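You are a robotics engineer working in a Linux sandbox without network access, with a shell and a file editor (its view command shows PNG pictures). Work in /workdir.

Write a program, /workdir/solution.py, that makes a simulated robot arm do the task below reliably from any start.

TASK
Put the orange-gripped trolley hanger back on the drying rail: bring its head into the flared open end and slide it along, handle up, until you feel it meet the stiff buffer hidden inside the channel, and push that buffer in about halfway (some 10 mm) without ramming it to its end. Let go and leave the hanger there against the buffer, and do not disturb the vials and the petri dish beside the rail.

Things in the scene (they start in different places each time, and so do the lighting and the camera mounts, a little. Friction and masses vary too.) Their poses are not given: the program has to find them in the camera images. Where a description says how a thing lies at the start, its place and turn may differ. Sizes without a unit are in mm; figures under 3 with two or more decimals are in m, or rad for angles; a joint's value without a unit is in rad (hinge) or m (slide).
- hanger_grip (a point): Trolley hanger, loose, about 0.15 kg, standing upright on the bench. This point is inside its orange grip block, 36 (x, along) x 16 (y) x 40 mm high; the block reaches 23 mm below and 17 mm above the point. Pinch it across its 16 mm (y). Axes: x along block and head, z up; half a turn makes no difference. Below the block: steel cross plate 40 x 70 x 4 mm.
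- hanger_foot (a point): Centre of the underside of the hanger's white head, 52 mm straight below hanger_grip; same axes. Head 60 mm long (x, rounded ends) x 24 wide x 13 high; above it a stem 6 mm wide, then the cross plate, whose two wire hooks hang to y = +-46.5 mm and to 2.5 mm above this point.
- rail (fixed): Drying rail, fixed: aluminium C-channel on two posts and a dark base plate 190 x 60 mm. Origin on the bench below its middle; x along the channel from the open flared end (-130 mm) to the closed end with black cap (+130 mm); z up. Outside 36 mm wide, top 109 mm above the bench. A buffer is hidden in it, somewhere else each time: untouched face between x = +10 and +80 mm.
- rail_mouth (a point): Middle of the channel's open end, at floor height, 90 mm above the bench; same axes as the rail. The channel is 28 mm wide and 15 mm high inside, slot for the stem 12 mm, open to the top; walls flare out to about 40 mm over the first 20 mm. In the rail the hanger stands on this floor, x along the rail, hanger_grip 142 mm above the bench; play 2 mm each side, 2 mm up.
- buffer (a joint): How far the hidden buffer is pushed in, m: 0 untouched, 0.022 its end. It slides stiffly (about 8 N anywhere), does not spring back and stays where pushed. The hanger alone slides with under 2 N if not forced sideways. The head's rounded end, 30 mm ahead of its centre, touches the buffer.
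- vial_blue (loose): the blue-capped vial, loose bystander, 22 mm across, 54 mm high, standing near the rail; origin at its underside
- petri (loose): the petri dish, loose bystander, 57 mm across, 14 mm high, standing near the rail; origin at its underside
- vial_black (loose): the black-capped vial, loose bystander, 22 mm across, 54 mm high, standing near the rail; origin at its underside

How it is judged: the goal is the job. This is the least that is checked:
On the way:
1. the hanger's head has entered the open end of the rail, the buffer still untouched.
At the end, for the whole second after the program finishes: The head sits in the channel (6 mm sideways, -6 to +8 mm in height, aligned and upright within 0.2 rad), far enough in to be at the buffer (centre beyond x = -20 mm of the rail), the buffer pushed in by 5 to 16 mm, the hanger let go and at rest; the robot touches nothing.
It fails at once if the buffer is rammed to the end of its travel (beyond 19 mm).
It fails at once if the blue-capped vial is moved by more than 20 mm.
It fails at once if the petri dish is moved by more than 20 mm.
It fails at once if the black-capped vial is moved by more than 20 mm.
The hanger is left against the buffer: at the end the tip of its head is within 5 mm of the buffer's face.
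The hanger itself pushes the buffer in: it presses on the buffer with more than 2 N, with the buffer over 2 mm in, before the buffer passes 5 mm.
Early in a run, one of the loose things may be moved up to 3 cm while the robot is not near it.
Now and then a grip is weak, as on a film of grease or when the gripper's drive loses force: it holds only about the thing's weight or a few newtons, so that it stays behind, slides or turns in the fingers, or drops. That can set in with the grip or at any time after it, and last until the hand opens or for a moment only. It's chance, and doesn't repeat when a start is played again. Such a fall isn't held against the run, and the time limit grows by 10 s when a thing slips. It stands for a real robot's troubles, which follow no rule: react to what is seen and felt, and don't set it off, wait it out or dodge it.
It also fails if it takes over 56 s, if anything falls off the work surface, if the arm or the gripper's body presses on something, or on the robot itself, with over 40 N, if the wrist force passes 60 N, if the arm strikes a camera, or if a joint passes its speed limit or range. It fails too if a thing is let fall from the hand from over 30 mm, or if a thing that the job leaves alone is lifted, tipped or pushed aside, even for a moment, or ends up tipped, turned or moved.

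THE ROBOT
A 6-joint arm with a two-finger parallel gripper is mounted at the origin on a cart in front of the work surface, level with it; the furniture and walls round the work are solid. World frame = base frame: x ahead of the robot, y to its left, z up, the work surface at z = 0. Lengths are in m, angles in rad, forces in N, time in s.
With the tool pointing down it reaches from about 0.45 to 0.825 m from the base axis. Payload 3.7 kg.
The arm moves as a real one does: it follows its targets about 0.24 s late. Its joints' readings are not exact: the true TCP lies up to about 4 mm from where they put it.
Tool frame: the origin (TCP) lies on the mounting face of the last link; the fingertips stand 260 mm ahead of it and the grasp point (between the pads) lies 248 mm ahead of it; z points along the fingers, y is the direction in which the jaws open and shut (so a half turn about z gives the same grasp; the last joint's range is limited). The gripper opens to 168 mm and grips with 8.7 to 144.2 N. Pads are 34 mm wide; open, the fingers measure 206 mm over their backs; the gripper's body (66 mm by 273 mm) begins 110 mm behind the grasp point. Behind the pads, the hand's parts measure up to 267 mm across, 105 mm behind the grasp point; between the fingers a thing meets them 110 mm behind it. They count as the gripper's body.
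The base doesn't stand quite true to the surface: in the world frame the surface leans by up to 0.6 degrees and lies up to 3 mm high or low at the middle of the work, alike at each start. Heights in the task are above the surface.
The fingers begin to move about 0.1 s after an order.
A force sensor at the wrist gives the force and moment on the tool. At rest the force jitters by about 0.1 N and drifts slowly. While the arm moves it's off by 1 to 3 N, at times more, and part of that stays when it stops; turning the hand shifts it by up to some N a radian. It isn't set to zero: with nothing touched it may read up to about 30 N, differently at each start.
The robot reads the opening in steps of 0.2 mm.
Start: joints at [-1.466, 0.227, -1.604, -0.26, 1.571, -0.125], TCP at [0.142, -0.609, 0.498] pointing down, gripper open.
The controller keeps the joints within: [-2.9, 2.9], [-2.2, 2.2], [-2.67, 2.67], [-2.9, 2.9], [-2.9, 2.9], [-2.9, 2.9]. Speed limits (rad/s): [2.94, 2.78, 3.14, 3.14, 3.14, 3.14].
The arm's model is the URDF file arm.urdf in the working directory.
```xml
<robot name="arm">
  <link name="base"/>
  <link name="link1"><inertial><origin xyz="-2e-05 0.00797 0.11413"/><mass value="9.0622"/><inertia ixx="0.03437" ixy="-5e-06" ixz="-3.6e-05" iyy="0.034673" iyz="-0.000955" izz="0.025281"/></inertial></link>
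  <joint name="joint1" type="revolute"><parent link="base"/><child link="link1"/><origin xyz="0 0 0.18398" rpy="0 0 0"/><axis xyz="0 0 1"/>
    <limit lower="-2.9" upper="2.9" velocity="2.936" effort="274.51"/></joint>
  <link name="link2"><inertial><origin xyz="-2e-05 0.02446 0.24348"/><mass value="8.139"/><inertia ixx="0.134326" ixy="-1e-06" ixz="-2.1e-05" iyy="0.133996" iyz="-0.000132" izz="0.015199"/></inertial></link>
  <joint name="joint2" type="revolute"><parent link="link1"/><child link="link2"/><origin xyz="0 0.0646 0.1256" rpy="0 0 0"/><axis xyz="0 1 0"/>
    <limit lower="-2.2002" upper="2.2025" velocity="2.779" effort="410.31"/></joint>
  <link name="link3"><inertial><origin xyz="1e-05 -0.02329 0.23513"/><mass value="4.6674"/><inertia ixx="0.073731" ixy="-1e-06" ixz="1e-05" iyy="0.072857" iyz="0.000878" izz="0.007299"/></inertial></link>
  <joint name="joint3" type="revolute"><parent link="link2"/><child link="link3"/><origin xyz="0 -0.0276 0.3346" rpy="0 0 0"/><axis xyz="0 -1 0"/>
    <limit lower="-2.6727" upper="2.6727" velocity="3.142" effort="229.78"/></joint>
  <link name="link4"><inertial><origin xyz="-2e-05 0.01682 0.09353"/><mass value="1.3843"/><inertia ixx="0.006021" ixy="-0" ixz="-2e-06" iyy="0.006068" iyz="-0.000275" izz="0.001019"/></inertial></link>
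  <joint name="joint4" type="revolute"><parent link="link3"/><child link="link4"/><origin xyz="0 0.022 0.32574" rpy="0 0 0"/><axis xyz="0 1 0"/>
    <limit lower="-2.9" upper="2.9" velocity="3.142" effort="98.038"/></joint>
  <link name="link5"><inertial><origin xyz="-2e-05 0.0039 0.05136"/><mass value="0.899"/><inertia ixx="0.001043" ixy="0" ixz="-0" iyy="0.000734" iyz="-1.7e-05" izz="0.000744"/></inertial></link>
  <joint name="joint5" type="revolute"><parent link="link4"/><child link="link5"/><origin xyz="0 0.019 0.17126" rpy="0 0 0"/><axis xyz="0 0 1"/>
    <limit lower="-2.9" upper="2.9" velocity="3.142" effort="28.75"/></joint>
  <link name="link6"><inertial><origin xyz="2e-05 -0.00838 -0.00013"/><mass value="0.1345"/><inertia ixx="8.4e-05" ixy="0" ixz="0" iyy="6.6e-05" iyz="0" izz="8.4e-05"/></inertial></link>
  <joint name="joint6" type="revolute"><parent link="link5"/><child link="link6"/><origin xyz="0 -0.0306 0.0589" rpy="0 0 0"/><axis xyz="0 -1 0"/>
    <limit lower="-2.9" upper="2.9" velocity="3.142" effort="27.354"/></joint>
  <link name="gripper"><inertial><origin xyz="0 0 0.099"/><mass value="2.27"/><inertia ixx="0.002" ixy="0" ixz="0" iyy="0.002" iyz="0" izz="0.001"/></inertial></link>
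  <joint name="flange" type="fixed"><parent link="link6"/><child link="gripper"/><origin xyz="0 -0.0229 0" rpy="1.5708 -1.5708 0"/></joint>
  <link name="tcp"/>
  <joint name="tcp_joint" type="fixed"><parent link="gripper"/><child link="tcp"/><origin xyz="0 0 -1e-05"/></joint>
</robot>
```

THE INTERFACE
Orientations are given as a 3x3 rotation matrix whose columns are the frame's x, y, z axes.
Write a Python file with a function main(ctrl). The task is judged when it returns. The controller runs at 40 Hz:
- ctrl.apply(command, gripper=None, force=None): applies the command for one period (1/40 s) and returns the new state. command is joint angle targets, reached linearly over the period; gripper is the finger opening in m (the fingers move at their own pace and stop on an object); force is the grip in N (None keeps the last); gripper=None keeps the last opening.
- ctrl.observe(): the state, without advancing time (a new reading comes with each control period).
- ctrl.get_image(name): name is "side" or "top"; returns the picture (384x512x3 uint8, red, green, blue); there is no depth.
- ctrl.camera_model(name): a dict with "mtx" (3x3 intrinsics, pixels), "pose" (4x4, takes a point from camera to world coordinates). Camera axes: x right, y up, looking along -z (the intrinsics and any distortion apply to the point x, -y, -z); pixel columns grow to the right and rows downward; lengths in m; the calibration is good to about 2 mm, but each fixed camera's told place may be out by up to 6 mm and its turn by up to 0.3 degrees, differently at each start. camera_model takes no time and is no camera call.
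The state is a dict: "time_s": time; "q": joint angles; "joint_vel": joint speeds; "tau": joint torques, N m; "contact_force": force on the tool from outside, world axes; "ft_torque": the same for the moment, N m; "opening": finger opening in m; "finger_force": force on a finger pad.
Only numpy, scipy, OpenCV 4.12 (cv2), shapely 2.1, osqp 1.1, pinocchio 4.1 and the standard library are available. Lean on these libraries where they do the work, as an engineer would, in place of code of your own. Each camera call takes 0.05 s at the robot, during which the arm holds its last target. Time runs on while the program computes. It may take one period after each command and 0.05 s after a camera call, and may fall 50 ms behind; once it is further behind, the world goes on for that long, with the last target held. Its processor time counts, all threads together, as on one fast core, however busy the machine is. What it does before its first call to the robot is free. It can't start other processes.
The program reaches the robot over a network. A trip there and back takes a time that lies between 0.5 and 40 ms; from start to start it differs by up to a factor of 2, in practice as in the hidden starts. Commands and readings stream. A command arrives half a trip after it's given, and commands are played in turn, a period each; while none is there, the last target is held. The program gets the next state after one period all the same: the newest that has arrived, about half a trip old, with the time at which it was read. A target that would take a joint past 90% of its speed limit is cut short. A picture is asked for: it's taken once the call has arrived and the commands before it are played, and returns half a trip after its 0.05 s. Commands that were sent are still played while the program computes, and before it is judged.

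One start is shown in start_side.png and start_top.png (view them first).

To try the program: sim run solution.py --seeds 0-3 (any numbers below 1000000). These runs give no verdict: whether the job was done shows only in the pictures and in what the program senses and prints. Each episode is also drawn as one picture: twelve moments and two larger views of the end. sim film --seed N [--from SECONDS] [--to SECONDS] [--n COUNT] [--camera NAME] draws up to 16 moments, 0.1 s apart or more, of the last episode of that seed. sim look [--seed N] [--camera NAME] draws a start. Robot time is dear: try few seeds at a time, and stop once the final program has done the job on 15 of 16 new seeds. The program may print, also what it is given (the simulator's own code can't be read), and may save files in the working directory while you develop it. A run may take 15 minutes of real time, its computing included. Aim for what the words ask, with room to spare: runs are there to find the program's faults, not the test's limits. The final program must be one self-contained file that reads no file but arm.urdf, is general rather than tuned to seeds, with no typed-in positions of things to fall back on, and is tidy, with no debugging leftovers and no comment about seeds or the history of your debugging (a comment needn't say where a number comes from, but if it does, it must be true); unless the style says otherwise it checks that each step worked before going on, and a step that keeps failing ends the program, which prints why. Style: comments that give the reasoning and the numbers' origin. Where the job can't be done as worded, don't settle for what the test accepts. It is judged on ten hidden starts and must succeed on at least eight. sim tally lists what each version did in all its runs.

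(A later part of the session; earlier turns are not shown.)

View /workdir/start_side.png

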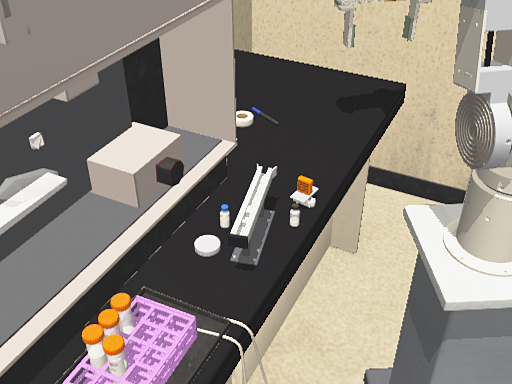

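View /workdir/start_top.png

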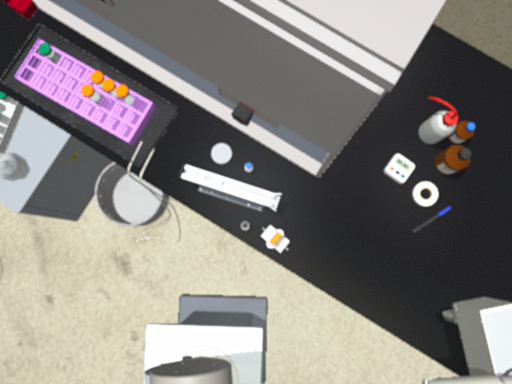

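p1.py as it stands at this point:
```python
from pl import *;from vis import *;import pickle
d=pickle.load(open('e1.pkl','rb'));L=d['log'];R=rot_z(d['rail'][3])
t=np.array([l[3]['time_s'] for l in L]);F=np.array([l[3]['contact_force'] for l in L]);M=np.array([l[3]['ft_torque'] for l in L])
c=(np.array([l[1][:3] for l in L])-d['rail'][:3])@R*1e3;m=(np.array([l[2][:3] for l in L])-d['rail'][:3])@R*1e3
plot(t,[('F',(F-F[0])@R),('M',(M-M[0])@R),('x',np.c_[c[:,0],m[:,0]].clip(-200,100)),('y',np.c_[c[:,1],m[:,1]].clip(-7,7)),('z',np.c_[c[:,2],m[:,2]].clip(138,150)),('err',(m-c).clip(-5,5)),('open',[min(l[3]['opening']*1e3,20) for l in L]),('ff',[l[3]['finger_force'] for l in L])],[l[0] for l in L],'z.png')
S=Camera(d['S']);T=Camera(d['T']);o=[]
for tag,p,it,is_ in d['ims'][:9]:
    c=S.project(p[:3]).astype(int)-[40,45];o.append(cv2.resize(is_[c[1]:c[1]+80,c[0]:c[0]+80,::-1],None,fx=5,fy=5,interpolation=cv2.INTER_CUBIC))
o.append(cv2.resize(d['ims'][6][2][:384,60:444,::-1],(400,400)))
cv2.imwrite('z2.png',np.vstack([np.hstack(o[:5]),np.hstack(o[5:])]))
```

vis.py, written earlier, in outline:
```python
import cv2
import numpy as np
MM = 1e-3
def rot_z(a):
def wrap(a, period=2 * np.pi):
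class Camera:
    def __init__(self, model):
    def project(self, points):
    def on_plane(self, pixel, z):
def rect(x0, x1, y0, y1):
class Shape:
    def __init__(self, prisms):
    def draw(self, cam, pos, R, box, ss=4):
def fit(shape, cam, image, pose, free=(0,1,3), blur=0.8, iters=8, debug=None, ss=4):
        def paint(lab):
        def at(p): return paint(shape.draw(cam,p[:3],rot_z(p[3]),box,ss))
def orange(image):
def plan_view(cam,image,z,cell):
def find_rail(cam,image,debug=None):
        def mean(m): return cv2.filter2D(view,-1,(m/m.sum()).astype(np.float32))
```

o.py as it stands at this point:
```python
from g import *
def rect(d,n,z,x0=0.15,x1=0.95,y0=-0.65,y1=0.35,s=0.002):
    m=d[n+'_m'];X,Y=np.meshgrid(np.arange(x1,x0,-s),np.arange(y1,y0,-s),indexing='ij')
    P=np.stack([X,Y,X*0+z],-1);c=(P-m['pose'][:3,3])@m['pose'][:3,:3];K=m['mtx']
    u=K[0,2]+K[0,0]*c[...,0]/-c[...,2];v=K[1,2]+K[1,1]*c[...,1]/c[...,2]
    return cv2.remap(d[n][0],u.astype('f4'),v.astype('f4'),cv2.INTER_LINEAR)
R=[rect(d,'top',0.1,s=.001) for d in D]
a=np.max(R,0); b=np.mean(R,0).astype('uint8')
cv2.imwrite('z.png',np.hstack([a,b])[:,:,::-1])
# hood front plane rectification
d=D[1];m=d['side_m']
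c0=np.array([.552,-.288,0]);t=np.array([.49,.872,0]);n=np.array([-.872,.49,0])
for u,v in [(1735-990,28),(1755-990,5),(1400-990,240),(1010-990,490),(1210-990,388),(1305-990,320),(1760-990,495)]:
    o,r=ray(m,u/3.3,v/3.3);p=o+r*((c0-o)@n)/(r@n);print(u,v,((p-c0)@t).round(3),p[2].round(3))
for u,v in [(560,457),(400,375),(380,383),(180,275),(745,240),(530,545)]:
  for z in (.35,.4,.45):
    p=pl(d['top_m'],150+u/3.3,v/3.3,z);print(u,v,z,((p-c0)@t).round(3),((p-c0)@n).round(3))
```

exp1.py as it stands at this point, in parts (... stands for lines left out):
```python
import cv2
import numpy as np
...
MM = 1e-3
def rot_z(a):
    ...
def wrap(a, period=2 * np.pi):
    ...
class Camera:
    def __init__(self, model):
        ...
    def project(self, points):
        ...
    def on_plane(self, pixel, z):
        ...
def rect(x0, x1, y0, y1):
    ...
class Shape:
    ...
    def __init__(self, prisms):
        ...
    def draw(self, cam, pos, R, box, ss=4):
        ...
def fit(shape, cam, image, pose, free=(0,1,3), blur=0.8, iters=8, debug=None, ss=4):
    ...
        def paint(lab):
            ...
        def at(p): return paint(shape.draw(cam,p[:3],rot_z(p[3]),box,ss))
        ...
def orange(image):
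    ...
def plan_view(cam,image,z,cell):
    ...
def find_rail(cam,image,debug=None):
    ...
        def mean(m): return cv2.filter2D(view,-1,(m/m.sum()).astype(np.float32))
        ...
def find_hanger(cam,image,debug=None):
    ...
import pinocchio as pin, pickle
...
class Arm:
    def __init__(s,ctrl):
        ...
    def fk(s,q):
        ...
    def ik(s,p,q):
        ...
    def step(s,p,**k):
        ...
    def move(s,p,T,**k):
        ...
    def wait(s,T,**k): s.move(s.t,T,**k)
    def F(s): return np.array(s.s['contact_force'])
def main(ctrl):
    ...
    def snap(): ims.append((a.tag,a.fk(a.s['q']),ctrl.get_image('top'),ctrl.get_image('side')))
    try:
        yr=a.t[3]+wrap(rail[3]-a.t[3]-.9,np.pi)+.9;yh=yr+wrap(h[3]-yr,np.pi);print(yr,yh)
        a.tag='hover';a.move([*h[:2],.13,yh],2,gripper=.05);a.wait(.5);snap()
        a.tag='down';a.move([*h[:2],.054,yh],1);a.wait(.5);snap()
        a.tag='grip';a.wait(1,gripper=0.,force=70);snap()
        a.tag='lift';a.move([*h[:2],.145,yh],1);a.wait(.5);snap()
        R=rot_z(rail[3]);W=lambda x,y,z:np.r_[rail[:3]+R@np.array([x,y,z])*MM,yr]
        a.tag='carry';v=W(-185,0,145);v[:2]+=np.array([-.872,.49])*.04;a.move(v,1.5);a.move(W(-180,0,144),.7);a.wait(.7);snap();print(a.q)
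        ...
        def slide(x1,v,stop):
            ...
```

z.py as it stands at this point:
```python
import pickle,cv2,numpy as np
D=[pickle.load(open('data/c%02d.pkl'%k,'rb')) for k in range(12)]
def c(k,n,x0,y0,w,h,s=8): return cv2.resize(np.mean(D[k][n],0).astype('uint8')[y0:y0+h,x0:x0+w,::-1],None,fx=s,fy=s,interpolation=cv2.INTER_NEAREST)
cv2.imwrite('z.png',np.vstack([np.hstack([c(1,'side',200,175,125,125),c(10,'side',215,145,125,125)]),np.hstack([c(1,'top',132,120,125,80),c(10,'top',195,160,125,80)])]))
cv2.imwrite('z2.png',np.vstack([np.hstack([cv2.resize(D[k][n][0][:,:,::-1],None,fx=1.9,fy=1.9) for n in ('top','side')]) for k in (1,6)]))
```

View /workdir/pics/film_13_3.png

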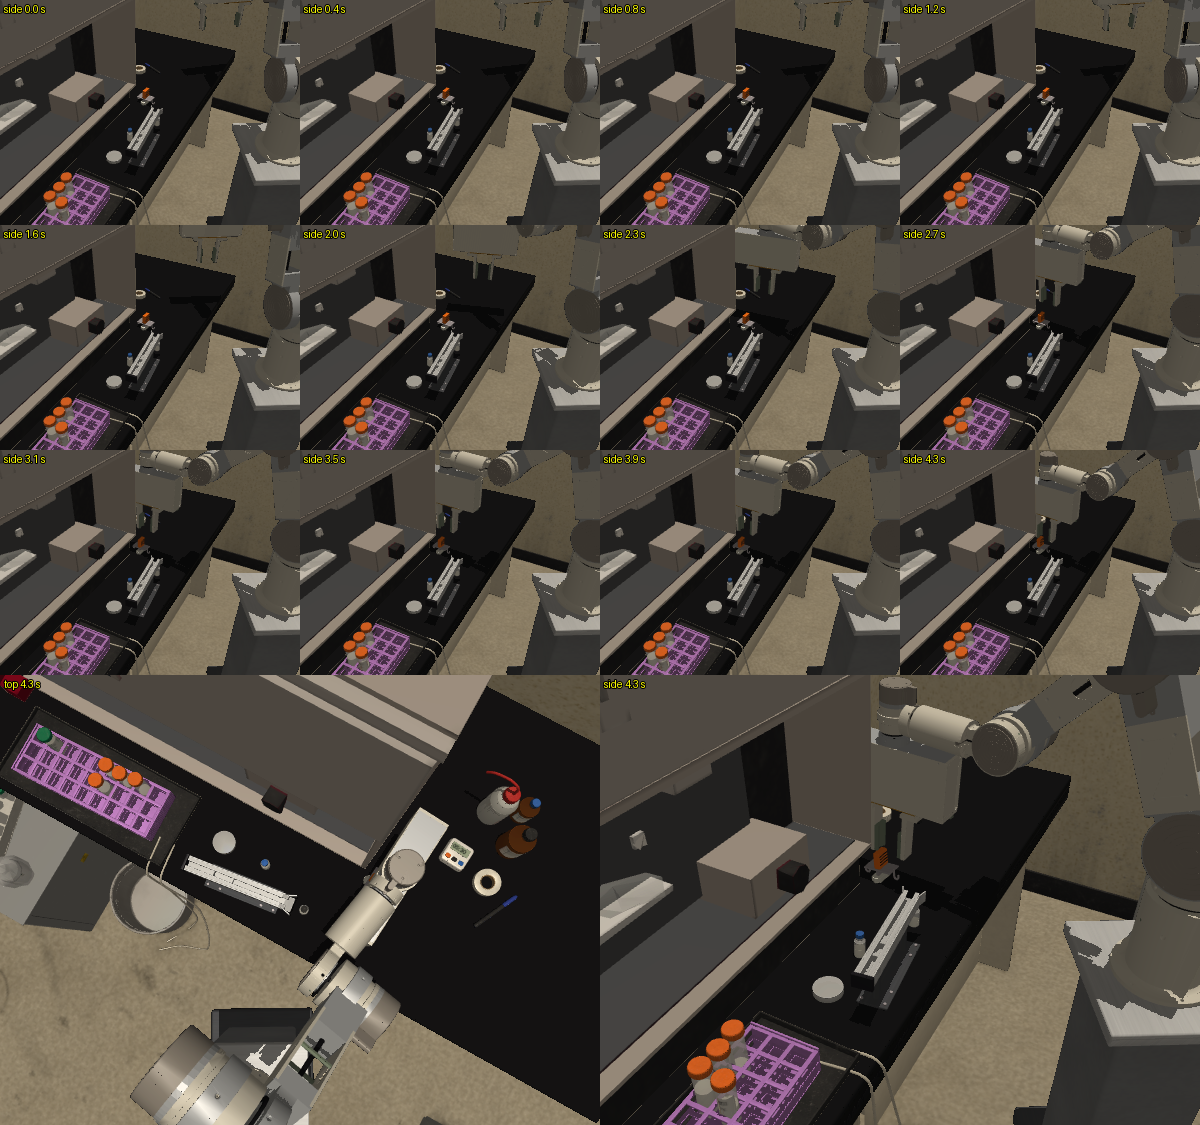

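```bash
cd /workdir; sim film --seed 3 --from 2.0 --to 3.1 --n 12 --camera top
python - <<'E'
s=open('exp1.py').read()
s=s.replace("a.wait(.5);snap()\n        a.tag='down'","a.wait(.5);snap()\n        h2=fit(HANGER,S,ims[-1][3],h,blur=.3,iters=12);print(h2)\n        if h2[1]<.8 or np.hypot(*(h2[0]-h)[:2])>.012: return\n        a.tag='down'")
open('exp1.py','w').write(s)
E
sim run exp1.py --seeds 1 --film && python p1.py
```

```text
picture: /workdir/pics/part_0_3.png
seed 1: stopped at 8.85 s: the arm or the gripper's body pressed on something with over 40 N (gripper body/arm wrist3 on spectrometer_c5) (8.85 s, 0.6 s of it while the program computed)
  peaks (forces smoothed over 0.04 s; joint_speed as a share of its limit): {'wrist_N': 26.21, 'joint_speed': 0.44}
  printed:
    [ 0.142331   -0.60810979  0.24948286 -1.3410062 ] [0.565438   0.01318723 0.         1.28429705] [ 0.34612472 -0.42579452  0.          0.69611181]
    -1.857295607409689 -2.445480845927031
    (array([ 0.34659514, -0.43299389,  0.        ,  0.71581003]), np.float64(0.9531207469480761))
seed 1 drawn, picture: /workdir/pics/film_14_1.png
1 run
Traceback (most recent call last):
  File "/workdir/p1.py", line 2, in <module>
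    d=pickle.load(open('e1.pkl','rb'));L=d['log'];R=rot_z(d['rail'][3])
                  ~~~~^^^^^^^^^^^^^^^
FileNotFoundError: [Errno 2] No such file or directory: 'e1.pkl'
```

View /workdir/pics/film_14_1.png

View /workdir/pics/part_0_3.png

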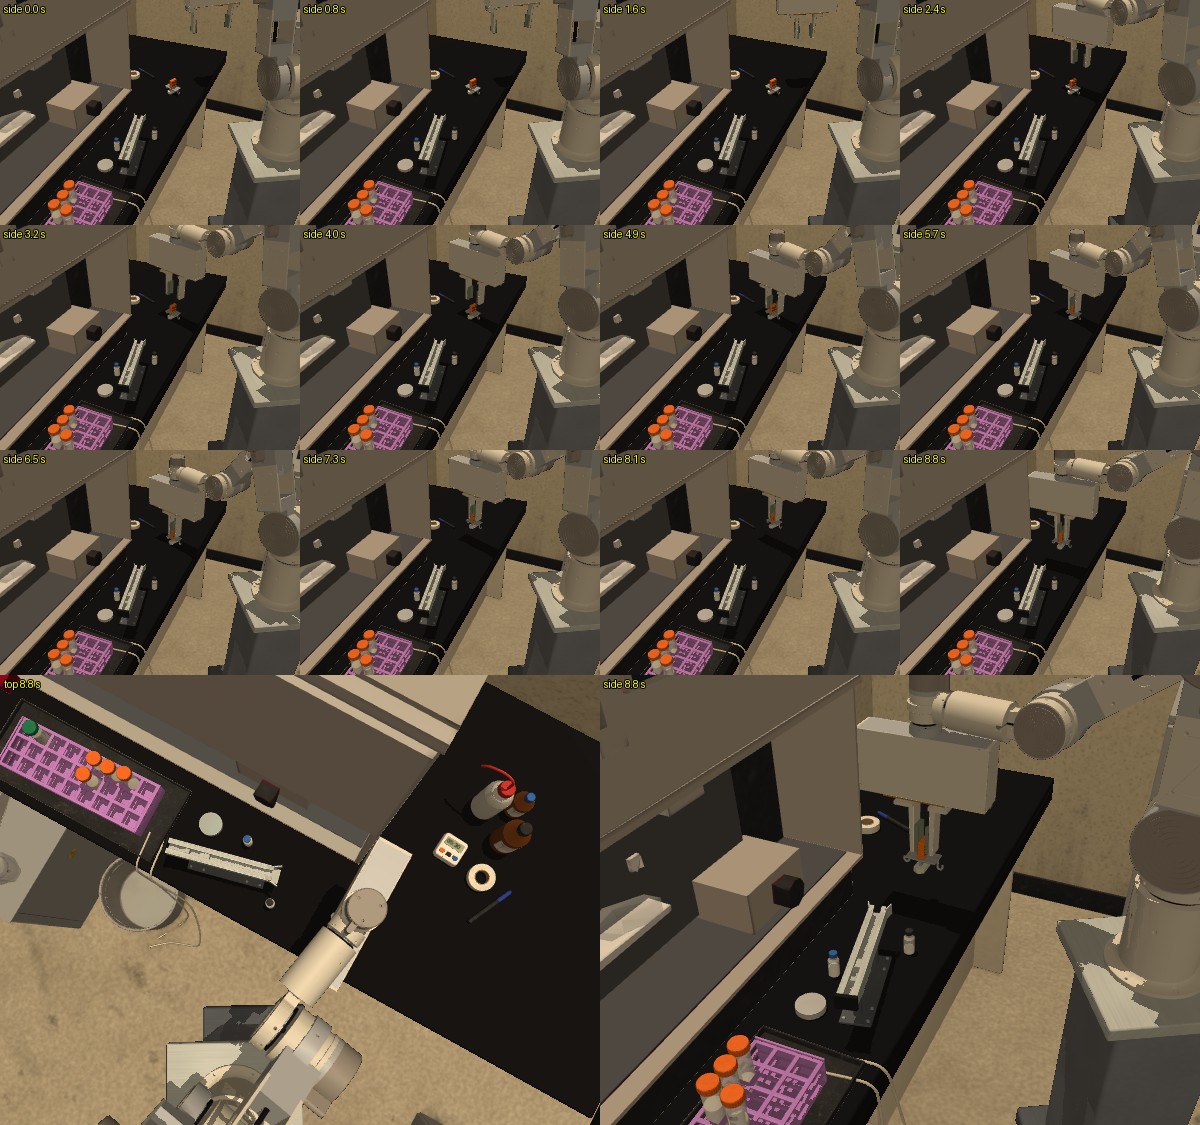

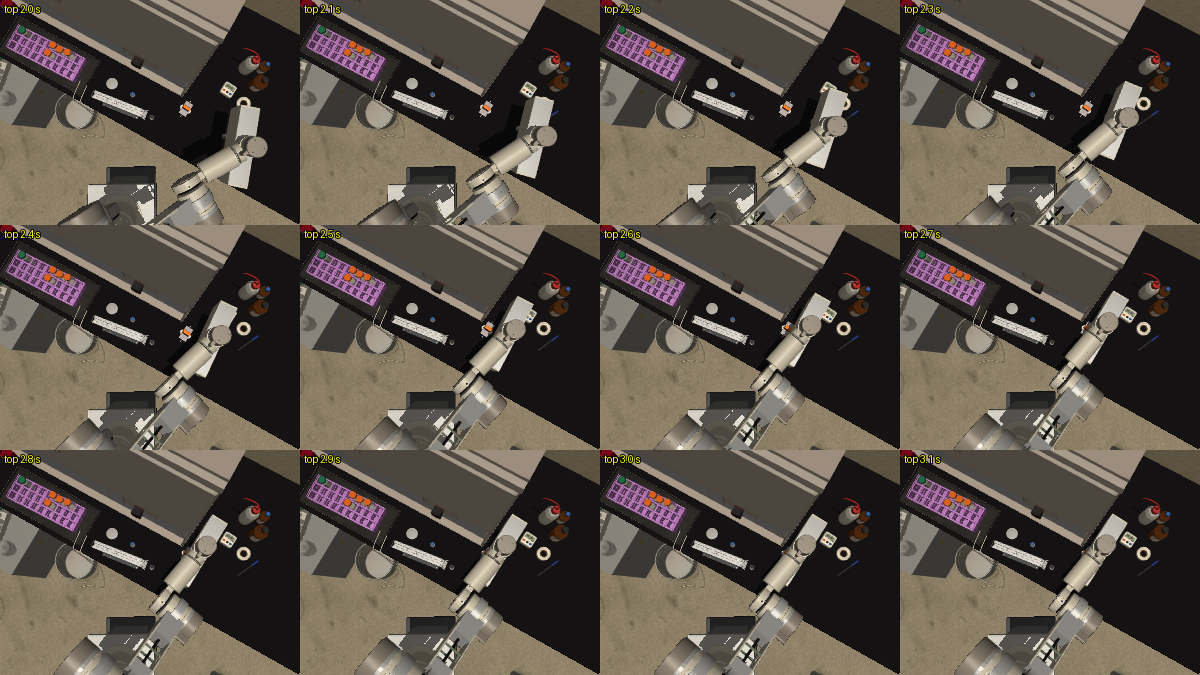

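```bash
cd /workdir; cat > o.py <<'E'
from vis import *;import pickle
D=[pickle.load(open('data/c%02d.pkl'%k,'rb')) for k in range(12)]
c0=np.array([.555,-.294,0]);t=np.array([.5,.866,0]);n=np.array([-.866,.5,0]);z=np.array([0,0,1.])
def warp(cam,o,a,b,ra,rb):
    A,B=np.meshgrid(np.arange(*ra,.001),np.arange(*rb,-.001))
    P=o+A[...,None]*a+B[...,None]*b
    im=np.mean([cv2.remap(d[cam][0],Camera(d[cam+'_m']).project(P).astype('f4'),None,1) for d in D],0).astype('uint8')[:,:,::-1].copy()
    for g in np.arange(-1,1,.05):
        cv2.line(im,(int((g-ra[0])*1e3),0),(int((g-ra[0])*1e3),2000),(0,0,255) if abs(g)<.01 else (0,120,0));cv2.line(im,(0,int((rb[0]-g)*1e3)),(2000,int((rb[0]-g)*1e3)),(0,0,255) if abs(g)<.01 else (0,120,0))
    return im[:650]
cv2.imwrite('z.png',np.hstack([warp('side',c0,n,z,(-.3,.1),(.6,-.06)),warp('top',c0,n,z,(-.3,.1),(.6,-.06)),warp('top',c0+.11*z,t,n,(-.1,.45),(.3,-.36)),warp('side',c0+.11*z,t,n,(-.1,.45),(.3,-.36))]))
E
python o.py
python - <<'E'
s=open('exp1.py').read()
s=s.replace("v=W(-185,0,145);v[:2]+=np.array([-.872,.49])*.04;a.move(v,1.5)","hd=lambda t,n:np.r_[np.array([.555,-.294])+t*np.array([.5,.866])+n*np.array([-.866,.5]),.145,yr];a.move(hd(-.05,.175),1.2);a.move(hd(.08,.175),1)")
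open('exp1.py','w').write(s)
E
sim run exp1.py --seeds 1 --film && python p1.py && cp z.png z3.png; python o.py
```

View /workdir/z.png

```text
seed 1: ran (39.93 s, 0.66 s of it while the program computed)
  peaks (forces smoothed over 0.04 s; joint_speed as a share of its limit): {'wrist_N': 27.89, 'joint_speed': 0.44}
  printed:
    [ 0.142331   -0.60810979  0.24948286 -1.3410062 ] [0.565438   0.01318723 0.         1.28429705] [ 0.34612472 -0.42579452  0.          0.69611181]
    -1.857295607409689 -2.445480845927031
    (array([ 0.34659514, -0.43299389,  0.        ,  0.71581003]), np.float64(0.9531207469480761))
    [-0.44583196  0.12788422 -2.08838253 -0.64546679  1.57079574  1.41145997]
    [-69.75        -2.36053633 144.        ]
    stop [  4.5         -2.36053633 144.        ] [-6.74420368  1.37295908  1.41589397]
seed 1 drawn, picture: /workdir/pics/film_15_1.png
1 run
```

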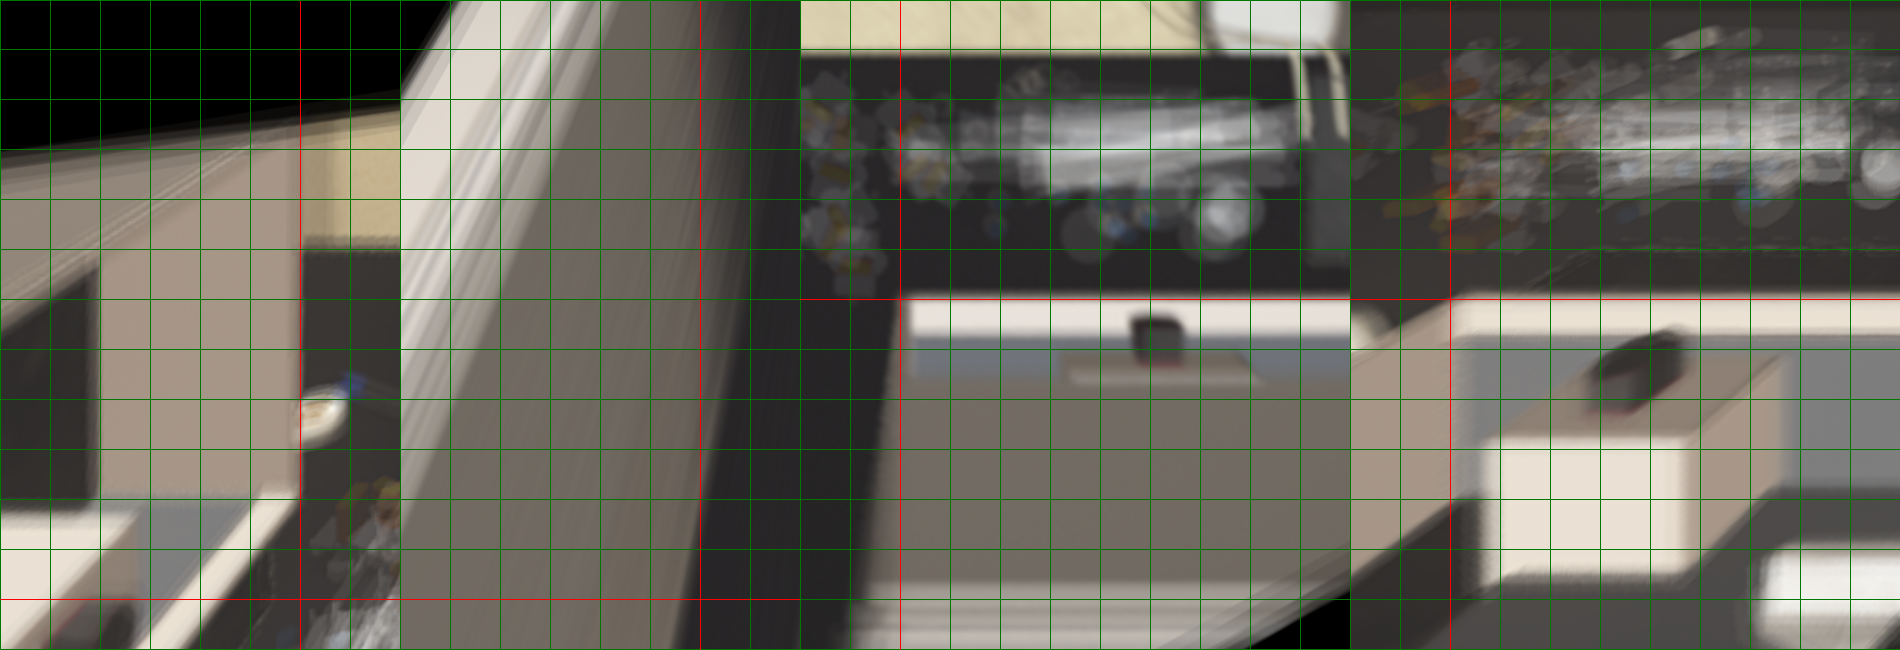

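View /workdir/z3.png

View /workdir/z2.png

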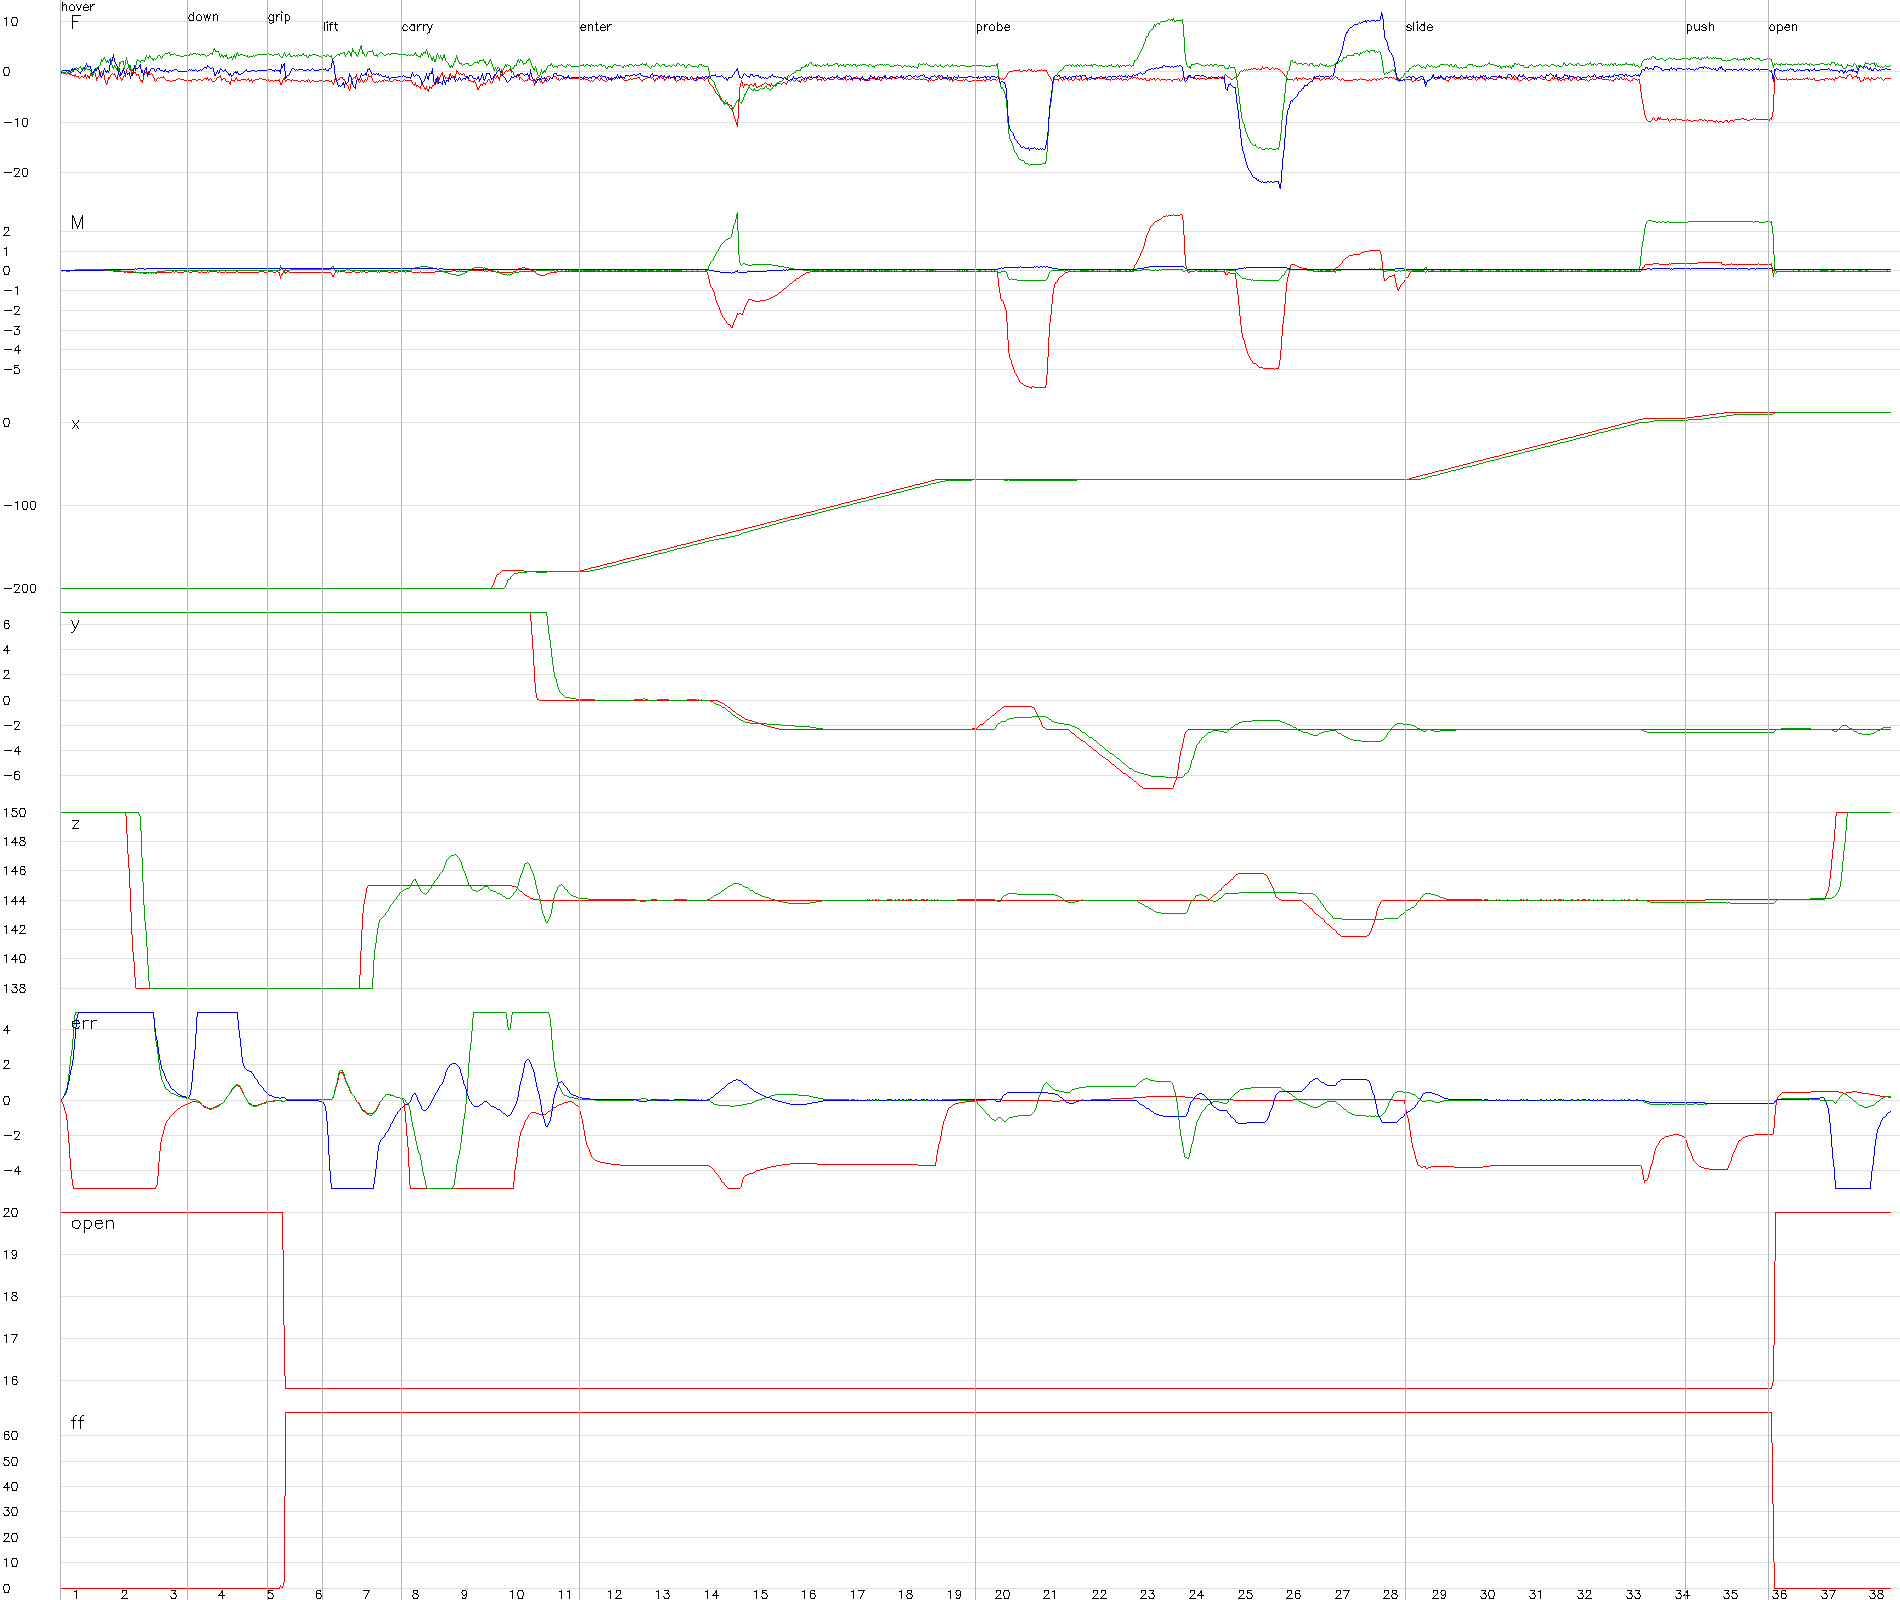

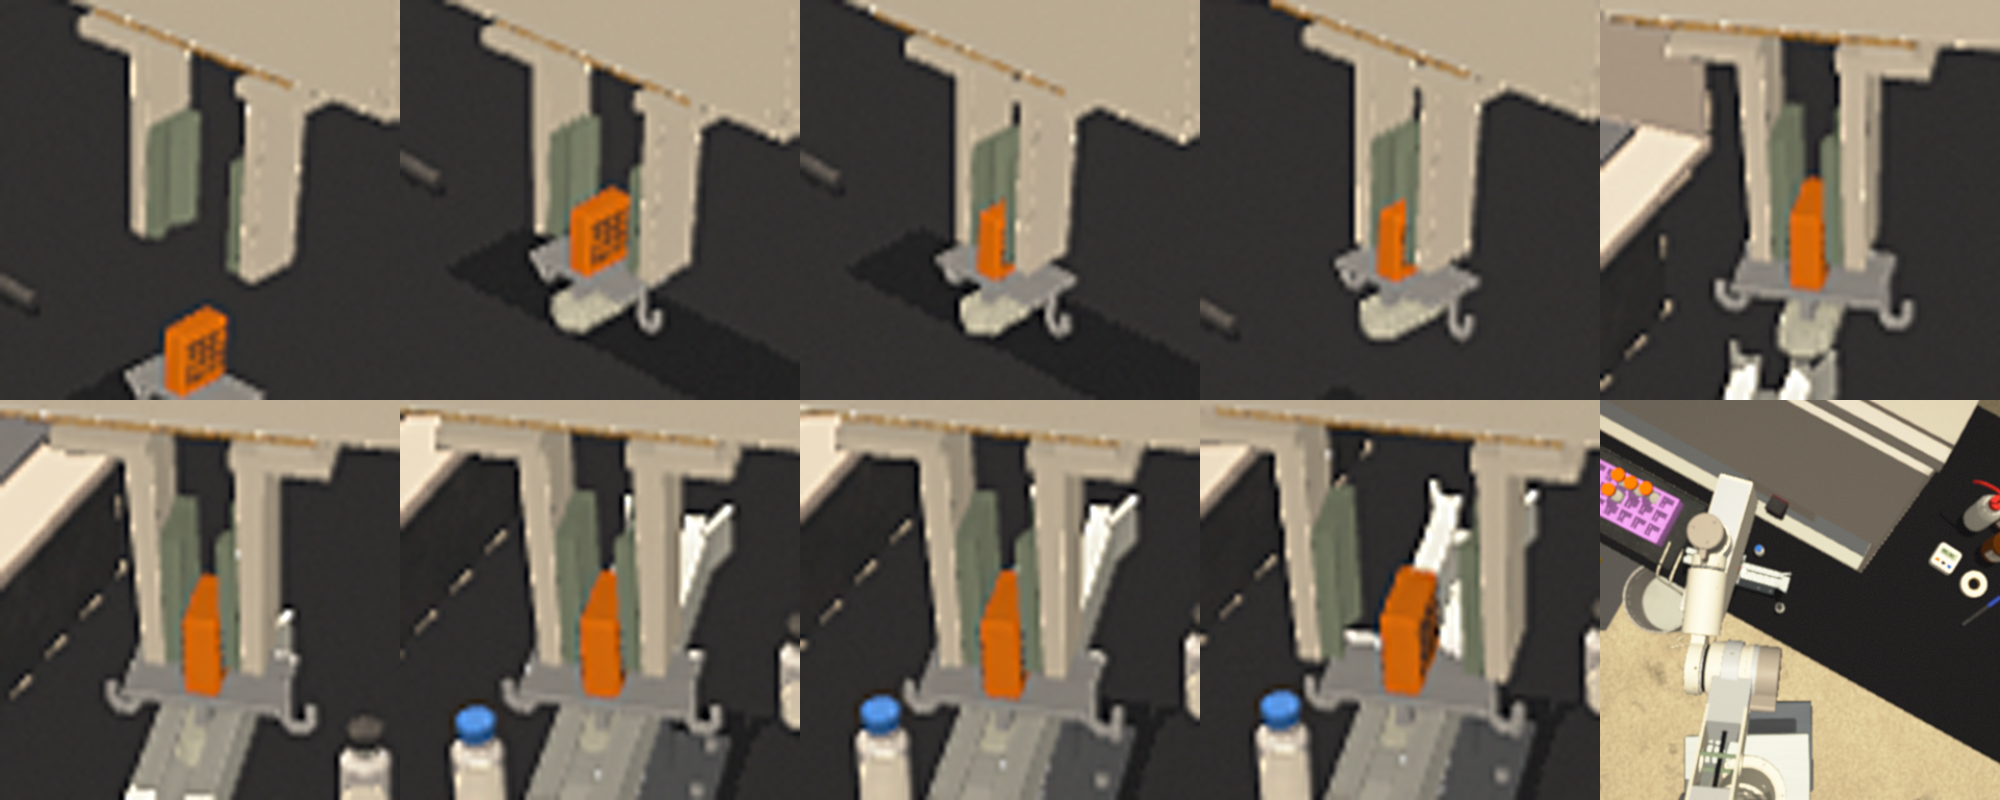

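```bash
cd /workdir; mkdir -p looks; time (for s in $(seq 0 79); do f=$(sim look --seed $s --camera top | awk '{print $2}'); mv $f looks/t$s.png; done)
cat > sv.py <<'E'
from vis import *;import pickle
np.set_printoptions(precision=0,suppress=True)
d=pickle.load(open('data/c01.pkl','rb'));T=Camera(d['top_m'])
c0=np.array([.555,-.294,.11]);t=np.array([.5,.866,0]);n=np.array([-.866,.5,0])
D=[pickle.load(open('data/c%02d.pkl'%k,'rb')) for k in range(12)]
# reference: mean of all captures warped into this camera through the z=.11 plane
U,V=np.meshgrid(np.arange(512.),np.arange(384.));r=np.stack([U,V,U*0+1],-1)@np.linalg.inv(T.K).T@T.R.T;P=T.pos+r*((.11-T.pos[2])/r[...,2:])
ref=np.median([cv2.remap(e['top'][0],Camera(e['top_m']).project(P).astype('f4'),None,1) for e in D],0).astype('uint8')
tt,nn=(P-c0)@t,(P-c0)@n
mask=((tt>-.04)&(tt<.7)&(nn>-.03)&(nn<.025))|((tt>.45)&(tt<.75)&(nn>0)&(nn<.2))|((tt>-.3)&(tt<-.12)&(nn>-.2)&(nn<-.03))
g=lambda a:cv2.cvtColor(a,cv2.COLOR_RGB2GRAY).astype('f4')
out=[]
for s in range(80):
    im=cv2.imread('looks/t%d.png'%s)[:,:,::-1].copy();W=np.eye(2,3,dtype='f4')
    try:
        for b,mk,mode in((41,None,cv2.MOTION_EUCLIDEAN),(15,mask,cv2.MOTION_EUCLIDEAN),(5,mask,cv2.MOTION_AFFINE)):
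            cc,W=cv2.findTransformECC(g(im),g(ref),W,mode,(3,60,1e-5),None if mk is None else mk.astype('u1'),b)
    except Exception as e: print(s,'ecc');continue
    im=cv2.warpAffine(im,W,(512,384));b,r=find_rail(T,im);p=max(r,key=lambda r:r[1])[0];H=find_hanger(T,im);h=H[0][0]
    f=lambda p:np.array([(p[:3]-c0)@t*1e3,(p[:3]-c0)@n*1e3,np.degrees(wrap(p[3]-np.pi/3,np.pi))])
    a=f(p);m=a[:2]-130*np.array([np.cos(np.radians(a[2])),np.sin(np.radians(a[2]))])
    def clr(q):
        pts=np.array([(x,y) for x in(-2,12) for y in np.arange(-200,3,2)])-q[:2];pts=pts@rot_z(np.radians(q[2]))[:2,:2];e=abs(pts)-[33,136.5]
        return (np.linalg.norm(np.maximum(e,0),axis=1)+np.minimum(e.max(1),0)).min()
    u=np.array([np.cos(np.radians(a[2])),np.sin(np.radians(a[2]))])
    print(s,round(cc,2),'mouth',m,a[2].round(),'clr',round(min(clr(np.r_[a[:2]+u*x,a[2]]) for x in range(-170,60,5))),'hanger',f(h),'clr',round(clr(f(h))),round(H[0][1],2),'rail yaw',p[3].round(2), 'h-mouth',((f(h)[:2]-m)@rot_z(np.radians(a[2]))[:2,:2]))
E
python sv.py
```

```text
0 0.99 mouth [101. 195.] -3.0 clr 61 hanger [ 15. 132.  37.] clr 48 0.95 rail yaw 1.0 h-mouth [-83. -67.]
1 0.98 mouth [143. 110.] 14.0 clr 80 hanger [-216.  112.  -21.] clr 207 0.93 rail yaw 1.28 h-mouth [-349.   87.]
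2 0.98 mouth [124. 140.] -1.0 clr 36 hanger [-130.   64.    5.] clr 82 0.97 rail yaw 1.03 h-mouth [-252.  -82.]
3 0.98 mouth [105. 154.] 7.0 clr 37 hanger [-42.  31.  -4.] clr 9 0.94 rail yaw 1.17 h-mouth [-161. -105.]
4 0.99 mouth [158. 171.] -2.0 clr 77 hanger [-67. 118. -19.] clr 66 0.92 rail yaw 1.02 h-mouth [-223.  -59.]
5 0.99 mouth [ 64. 163.] 2.0 clr 22 hanger [-63.  72. -61.] clr 58 0.9 rail yaw 1.08 h-mouth [-130.  -86.]
6 0.98 mouth [ 16. 159.] 4.0 clr 19 hanger [-68.  56.  65.] clr -18 0.96 rail yaw 1.11 h-mouth [-90. -97.]
7 0.99 mouth [133. 128.] 1.0 clr 50 hanger [  4. 170.  39.] clr 66 0.96 rail yaw 1.07 h-mouth [-128.   45.]
8 0.99 mouth [151. 127.] 11.0 clr 87 hanger [-84. 187. -36.] clr 142 0.93 rail yaw 1.24 h-mouth [-220.  103.]
9 0.99 mouth [124. 125.] 11.0 clr 60 hanger [ 36. 127.  58.] clr 86 0.91 rail yaw 1.23 h-mouth [-87.  18.]
10 0.99 mouth [123. 160.] -0.0 clr 43 hanger [-112.  170.   17.] clr 60 0.96 rail yaw 1.04 h-mouth [-235.    9.]
11 0.98 mouth [  4. 136.] -3.0 clr -3 hanger [-51. 159.  83.] clr 115 0.94 rail yaw 1.0 h-mouth [-56.  21.]
12 0.99 mouth [ 21. 169.] 0.0 clr 31 hanger [ 32.  90. -72.] clr 40 0.93 rail yaw 1.05 h-mouth [ 11. -80.]
13 0.99 mouth [146. 154.] 1.0 clr 66 hanger [106. 147.  43.] clr 135 0.95 rail yaw 1.07 h-mouth [-40.  -6.]
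14 0.99 mouth [126. 150.] 12.0 clr 69 hanger [-152.   47.   15.] clr 82 0.95 rail yaw 1.26 h-mouth [-293.  -43.]
15 0.98 mouth [145. 209.] -3.0 clr 92 hanger [ 53. 141. -19.] clr 8 0.93 rail yaw 1.0 h-mouth [-90. -72.]
16 0.99 mouth [ 69. 176.] 3.0 clr 34 hanger [-104.   69.   -0.] clr 69 0.93 rail yaw 1.1 h-mouth [-179.  -98.]
17 0.99 mouth [162. 172.] 3.0 clr 90 hanger [-99.  18.  80.] clr -33 0.97 rail yaw 1.11 h-mouth [-270. -138.]
18 0.99 mouth [133. 193.] -2.0 clr 72 hanger [-181.  177.   22.] clr 115 0.93 rail yaw 1.02 h-mouth [-313.  -25.]
19 0.99 mouth [147. 156.] -2.0 clr 60 hanger [ -7. 112. -16.] clr 2 0.93 rail yaw 1.01 h-mouth [-153.  -49.]
20 0.97 mouth [ 50. 181.] 6.0 clr 36 hanger [-26.  92. -25.] clr 26 0.9 rail yaw 1.16 h-mouth [-85. -80.]
21 0.98 mouth [151. 209.] -2.0 clr 96 hanger [  1. 157.  53.] clr 83 0.95 rail yaw 1.02 h-mouth [-149.  -57.]
22 0.99 mouth [-17. 155.] 8.0 clr 17 hanger [-39. 106.   7.] clr -11 0.9 rail yaw 1.19 h-mouth [-29. -44.]
23 0.98 mouth [123. 192.] -1.0 clr 66 hanger [-126.  -32.  -78.] clr -13 0.94 rail yaw 1.03 h-mouth [-246. -227.]
24 0.98 mouth [ 11. 150.] 6.0 clr 9 hanger [ 26.  62. -71.] clr 15 0.96 rail yaw 1.15 h-mouth [  6. -89.]
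25 0.97 mouth [ -9. 181.] 4.0 clr 42 hanger [-87. 150.  68.] clr 67 0.89 rail yaw 1.11 h-mouth [-81. -26.]
26 0.99 mouth [ 97. 168.] 9.0 clr 40 hanger [-123.  -22.   60.] clr -10 0.96 rail yaw 1.21 h-mouth [-248. -152.]
27 0.99 mouth [134. 154.] 3.0 clr 57 hanger [-116.   98.  -72.] clr 93 0.91 rail yaw 1.1 h-mouth [-252.  -43.]
28 0.99 mouth [146. 166.] -2.0 clr 63 hanger [ 88. 117.  67.] clr 102 0.95 rail yaw 1.01 h-mouth [-56. -52.]
29 0.99 mouth [106. 175.] 2.0 clr 42 hanger [ 14. 148.  59.] clr 93 0.94 rail yaw 1.07 h-mouth [-93. -24.]
30 0.98 mouth [ 93. 138.] 7.0 clr 25 hanger [-137.  177.   61.] clr 86 0.92 rail yaw 1.17 h-mouth [-224.   67.]
31 0.98 mouth [ 98. 185.] 5.0 clr 48 hanger [ 38. 123.  74.] clr 90 0.94 rail yaw 1.14 h-mouth [-66. -56.]
32 0.99 mouth [ 60. 156.] 3.0 clr 14 hanger [-207.  130.   39.] clr 103 0.94 rail yaw 1.09 h-mouth [-267.  -13.]
33 0.98 mouth [ 44. 154.] 1.0 clr 14 hanger [-50.  50.  44.] clr -33 0.94 rail yaw 1.07 h-mouth [ -95. -102.]
34 0.99 mouth [ 78. 119.] 8.0 clr 9 hanger [20. 92. 22.] clr 8 0.95 rail yaw 1.19 h-mouth [-61. -18.]
35 0.99 mouth [13. 86.] 13.0 clr -33 hanger [-45.  33. -39.] clr 19 0.97 rail yaw 1.28 h-mouth [-69. -38.]
36 0.99 mouth [164. 168.] 4.0 clr 92 hanger [-157.   91.  -50.] clr 135 0.93 rail yaw 1.12 h-mouth [-326.  -55.]
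37 0.99 mouth [176. 172.] 9.0 clr 116 hanger [-196.   14.  -56.] clr 88 0.95 rail yaw 1.21 h-mouth [-392.  -97.]
38 0.98 mouth [ -8. 162.] 8.0 clr 22 hanger [-89.  79.  69.] clr 2 0.96 rail yaw 1.18 h-mouth [-91. -71.]
39 0.99 mouth [ 50. 119.] 2.0 clr -21 hanger [ 33. 191.  -1.] clr 53 0.94 rail yaw 1.09 h-mouth [-15.  72.]
40 0.98 mouth [136. 195.] -2.0 clr 75 hanger [-78. 160. -84.] clr 132 0.94 rail yaw 1.01 h-mouth [-213.  -43.]
41 0.98 mouth [ 83. 110.] 12.0 clr 19 hanger [-55.  42. -34.] clr 33 0.94 rail yaw 1.25 h-mouth [-150.  -39.]
42 0.98 mouth [ -3. 151.] 9.0 clr 11 hanger [-124.   57.   13.] clr 60 0.92 rail yaw 1.21 h-mouth [-135.  -74.]
43 0.99 mouth [  6. 148.] 12.0 clr 5 hanger [-165.  193.  -58.] clr 215 0.93 rail yaw 1.25 h-mouth [-159.   79.]
44 0.98 mouth [ 84. 115.] 14.0 clr 25 hanger [ 16. 123. -77.] clr 81 0.95 rail yaw 1.29 h-mouth [-64.  24.]
45 0.98 mouth [  1. 127.] 11.0 clr -15 hanger [-58.  95. -27.] clr 60 0.94 rail yaw 1.24 h-mouth [-64. -19.]
46 0.99 mouth [ -3. 149.] 8.0 clr 9 hanger [-47. 114.   0.] clr 11 0.93 rail yaw 1.19 h-mouth [-48. -28.]
47 0.99 mouth [ 96. 166.] -1.0 clr 30 hanger [ 43.  77. -68.] clr 19 0.93 rail yaw 1.02 h-mouth [-51. -91.]
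48 0.99 mouth [ 26. 156.] 9.0 clr 11 hanger [-67. 154. -71.] clr 132 0.94 rail yaw 1.21 h-mouth [-92.  13.]
49 0.99 mouth [147. 155.] 8.0 clr 82 hanger [-56.  52. -34.] clr 40 0.95 rail yaw 1.19 h-mouth [-216.  -73.]
50 0.98 mouth [121. 124.] 14.0 clr 62 hanger [-185.  148.  -38.] clr 201 0.93 rail yaw 1.29 h-mouth [-291.   97.]
51 0.99 mouth [158. 119.] 1.0 clr 75 hanger [-186.  113.   68.] clr 76 0.94 rail yaw 1.07 h-mouth [-344.    1.]
52 0.98 mouth [145. 179.] -3.0 clr 69 hanger [-79. 119.  -9.] clr 61 0.95 rail yaw 1.0 h-mouth [-221.  -71.]
53 0.98 mouth [140. 101.] 13.0 clr 74 hanger [  0.  60. -53.] clr 12 0.91 rail yaw 1.28 h-mouth [-145.   -8.]
54 0.99 mouth [ 41. 159.] 7.0 clr 14 hanger [-32. 191.  -6.] clr 51 0.95 rail yaw 1.17 h-mouth [-68.  41.]
55 0.98 mouth [135. 174.] 1.0 clr 63 hanger [-69. 145.  72.] clr 78 0.95 rail yaw 1.07 h-mouth [-205.  -24.]
56 0.98 mouth [124. 112.] 10.0 clr 56 hanger [-40. 120. -26.] clr 52 0.91 rail yaw 1.22 h-mouth [-160.   35.]
57 0.99 mouth [113. 178.] 3.0 clr 50 hanger [-130.   68.  -42.] clr 106 0.9 rail yaw 1.1 h-mouth [-248.  -98.]
58 0.99 mouth [ 18. 188.] 1.0 clr 49 hanger [-147.  105.  -68.] clr 116 0.92 rail yaw 1.06 h-mouth [-166.  -81.]
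59 0.99 mouth [ -4. 120.] 4.0 clr -19 hanger [-94. 109.  30.] clr 2 0.95 rail yaw 1.11 h-mouth [-90.  -5.]
60 0.98 mouth [106. 136.] 14.0 clr 51 hanger [ 51.  75. -26.] clr -33 0.94 rail yaw 1.29 h-mouth [-68. -45.]
61 0.99 mouth [ 45. 156.] 9.0 clr 8 hanger [-148.   59.   40.] clr 33 0.95 rail yaw 1.21 h-mouth [-207.  -65.]
62 0.99 mouth [126. 134.] 2.0 clr 46 hanger [-124.  191.    2.] clr 100 0.92 rail yaw 1.08 h-mouth [-248.   66.]
63 0.99 mouth [168. 147.] 6.0 clr 97 hanger [ 23. 202. -51.] clr 108 0.92 rail yaw 1.15 h-mouth [-139.   70.]
64 0.98 mouth [ 87. 163.] 2.0 clr 23 hanger [-182.   -8.   -5.] clr 146 0.9 rail yaw 1.09 h-mouth [-275. -160.]
65 0.98 mouth [-33. 167.] 1.0 clr 30 hanger [-146.  130.   57.] clr 53 0.92 rail yaw 1.07 h-mouth [-113.  -36.]
66 0.99 mouth [152. 121.] 8.0 clr 82 hanger [ 66. 173.  74.] clr 146 0.95 rail yaw 1.19 h-mouth [-79.  64.]
67 0.98 mouth [122. 178.] 2.0 clr 56 hanger [ 11. 161.  51.] clr 90 0.92 rail yaw 1.08 h-mouth [-112.  -14.]
68 0.97 mouth [ 15. 166.] 8.0 clr 23 hanger [-184.   52.   84.] clr 50 0.94 rail yaw 1.18 h-mouth [-213.  -86.]
69 0.99 mouth [105. 156.] 10.0 clr 44 hanger [-75.  61.   2.] clr 34 0.94 rail yaw 1.22 h-mouth [-193.  -63.]
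70 0.99 mouth [ 51. 118.] 14.0 clr -7 hanger [-66. 197.  52.] clr 86 0.95 rail yaw 1.29 h-mouth [-95. 104.]
71 0.98 mouth [135. 147.] 8.0 clr 69 hanger [-54.  13. -67.] clr -3 0.96 rail yaw 1.19 h-mouth [-206. -107.]
72 0.99 mouth [ 95. 119.] -1.0 clr 8 hanger [-96. 158. -37.] clr 136 0.94 rail yaw 1.03 h-mouth [-192.   36.]
73 0.99 mouth [76. 99.] 14.0 clr 13 hanger [-90.  -6. -70.] clr -11 0.95 rail yaw 1.3 h-mouth [-187.  -61.]
74 0.98 mouth [ 71. 148.] 9.0 clr 7 hanger [-24. 120. -70.] clr 86 0.87 rail yaw 1.2 h-mouth [-98. -13.]
75 0.99 mouth [ 80. 110.] 9.0 clr 11 hanger [-190.   66.   11.] clr 129 0.94 rail yaw 1.21 h-mouth [-274.   -1.]
76 0.98 mouth [  2. 136.] 10.0 clr -5 hanger [-185.  132.  -54.] clr 179 0.96 rail yaw 1.21 h-mouth [-185.   27.]
77 0.98 mouth [157. 146.] 3.0 clr 79 hanger [-112.   52.  -39.] clr 84 0.9 rail yaw 1.1 h-mouth [-273.  -80.]
78 0.99 mouth [ 67. 146.] 12.0 clr 10 hanger [ 17. 192. -43.] clr 84 0.93 rail yaw 1.25 h-mouth [-40.  56.]
79 0.99 mouth [101. 186.] -2.0 clr 52 hanger [-127.   65.   31.] clr 26 0.96 rail yaw 1.0 h-mouth [-223. -131.]

real	2m4.748s
user	0m2.282s
sys	0m0.634s
```

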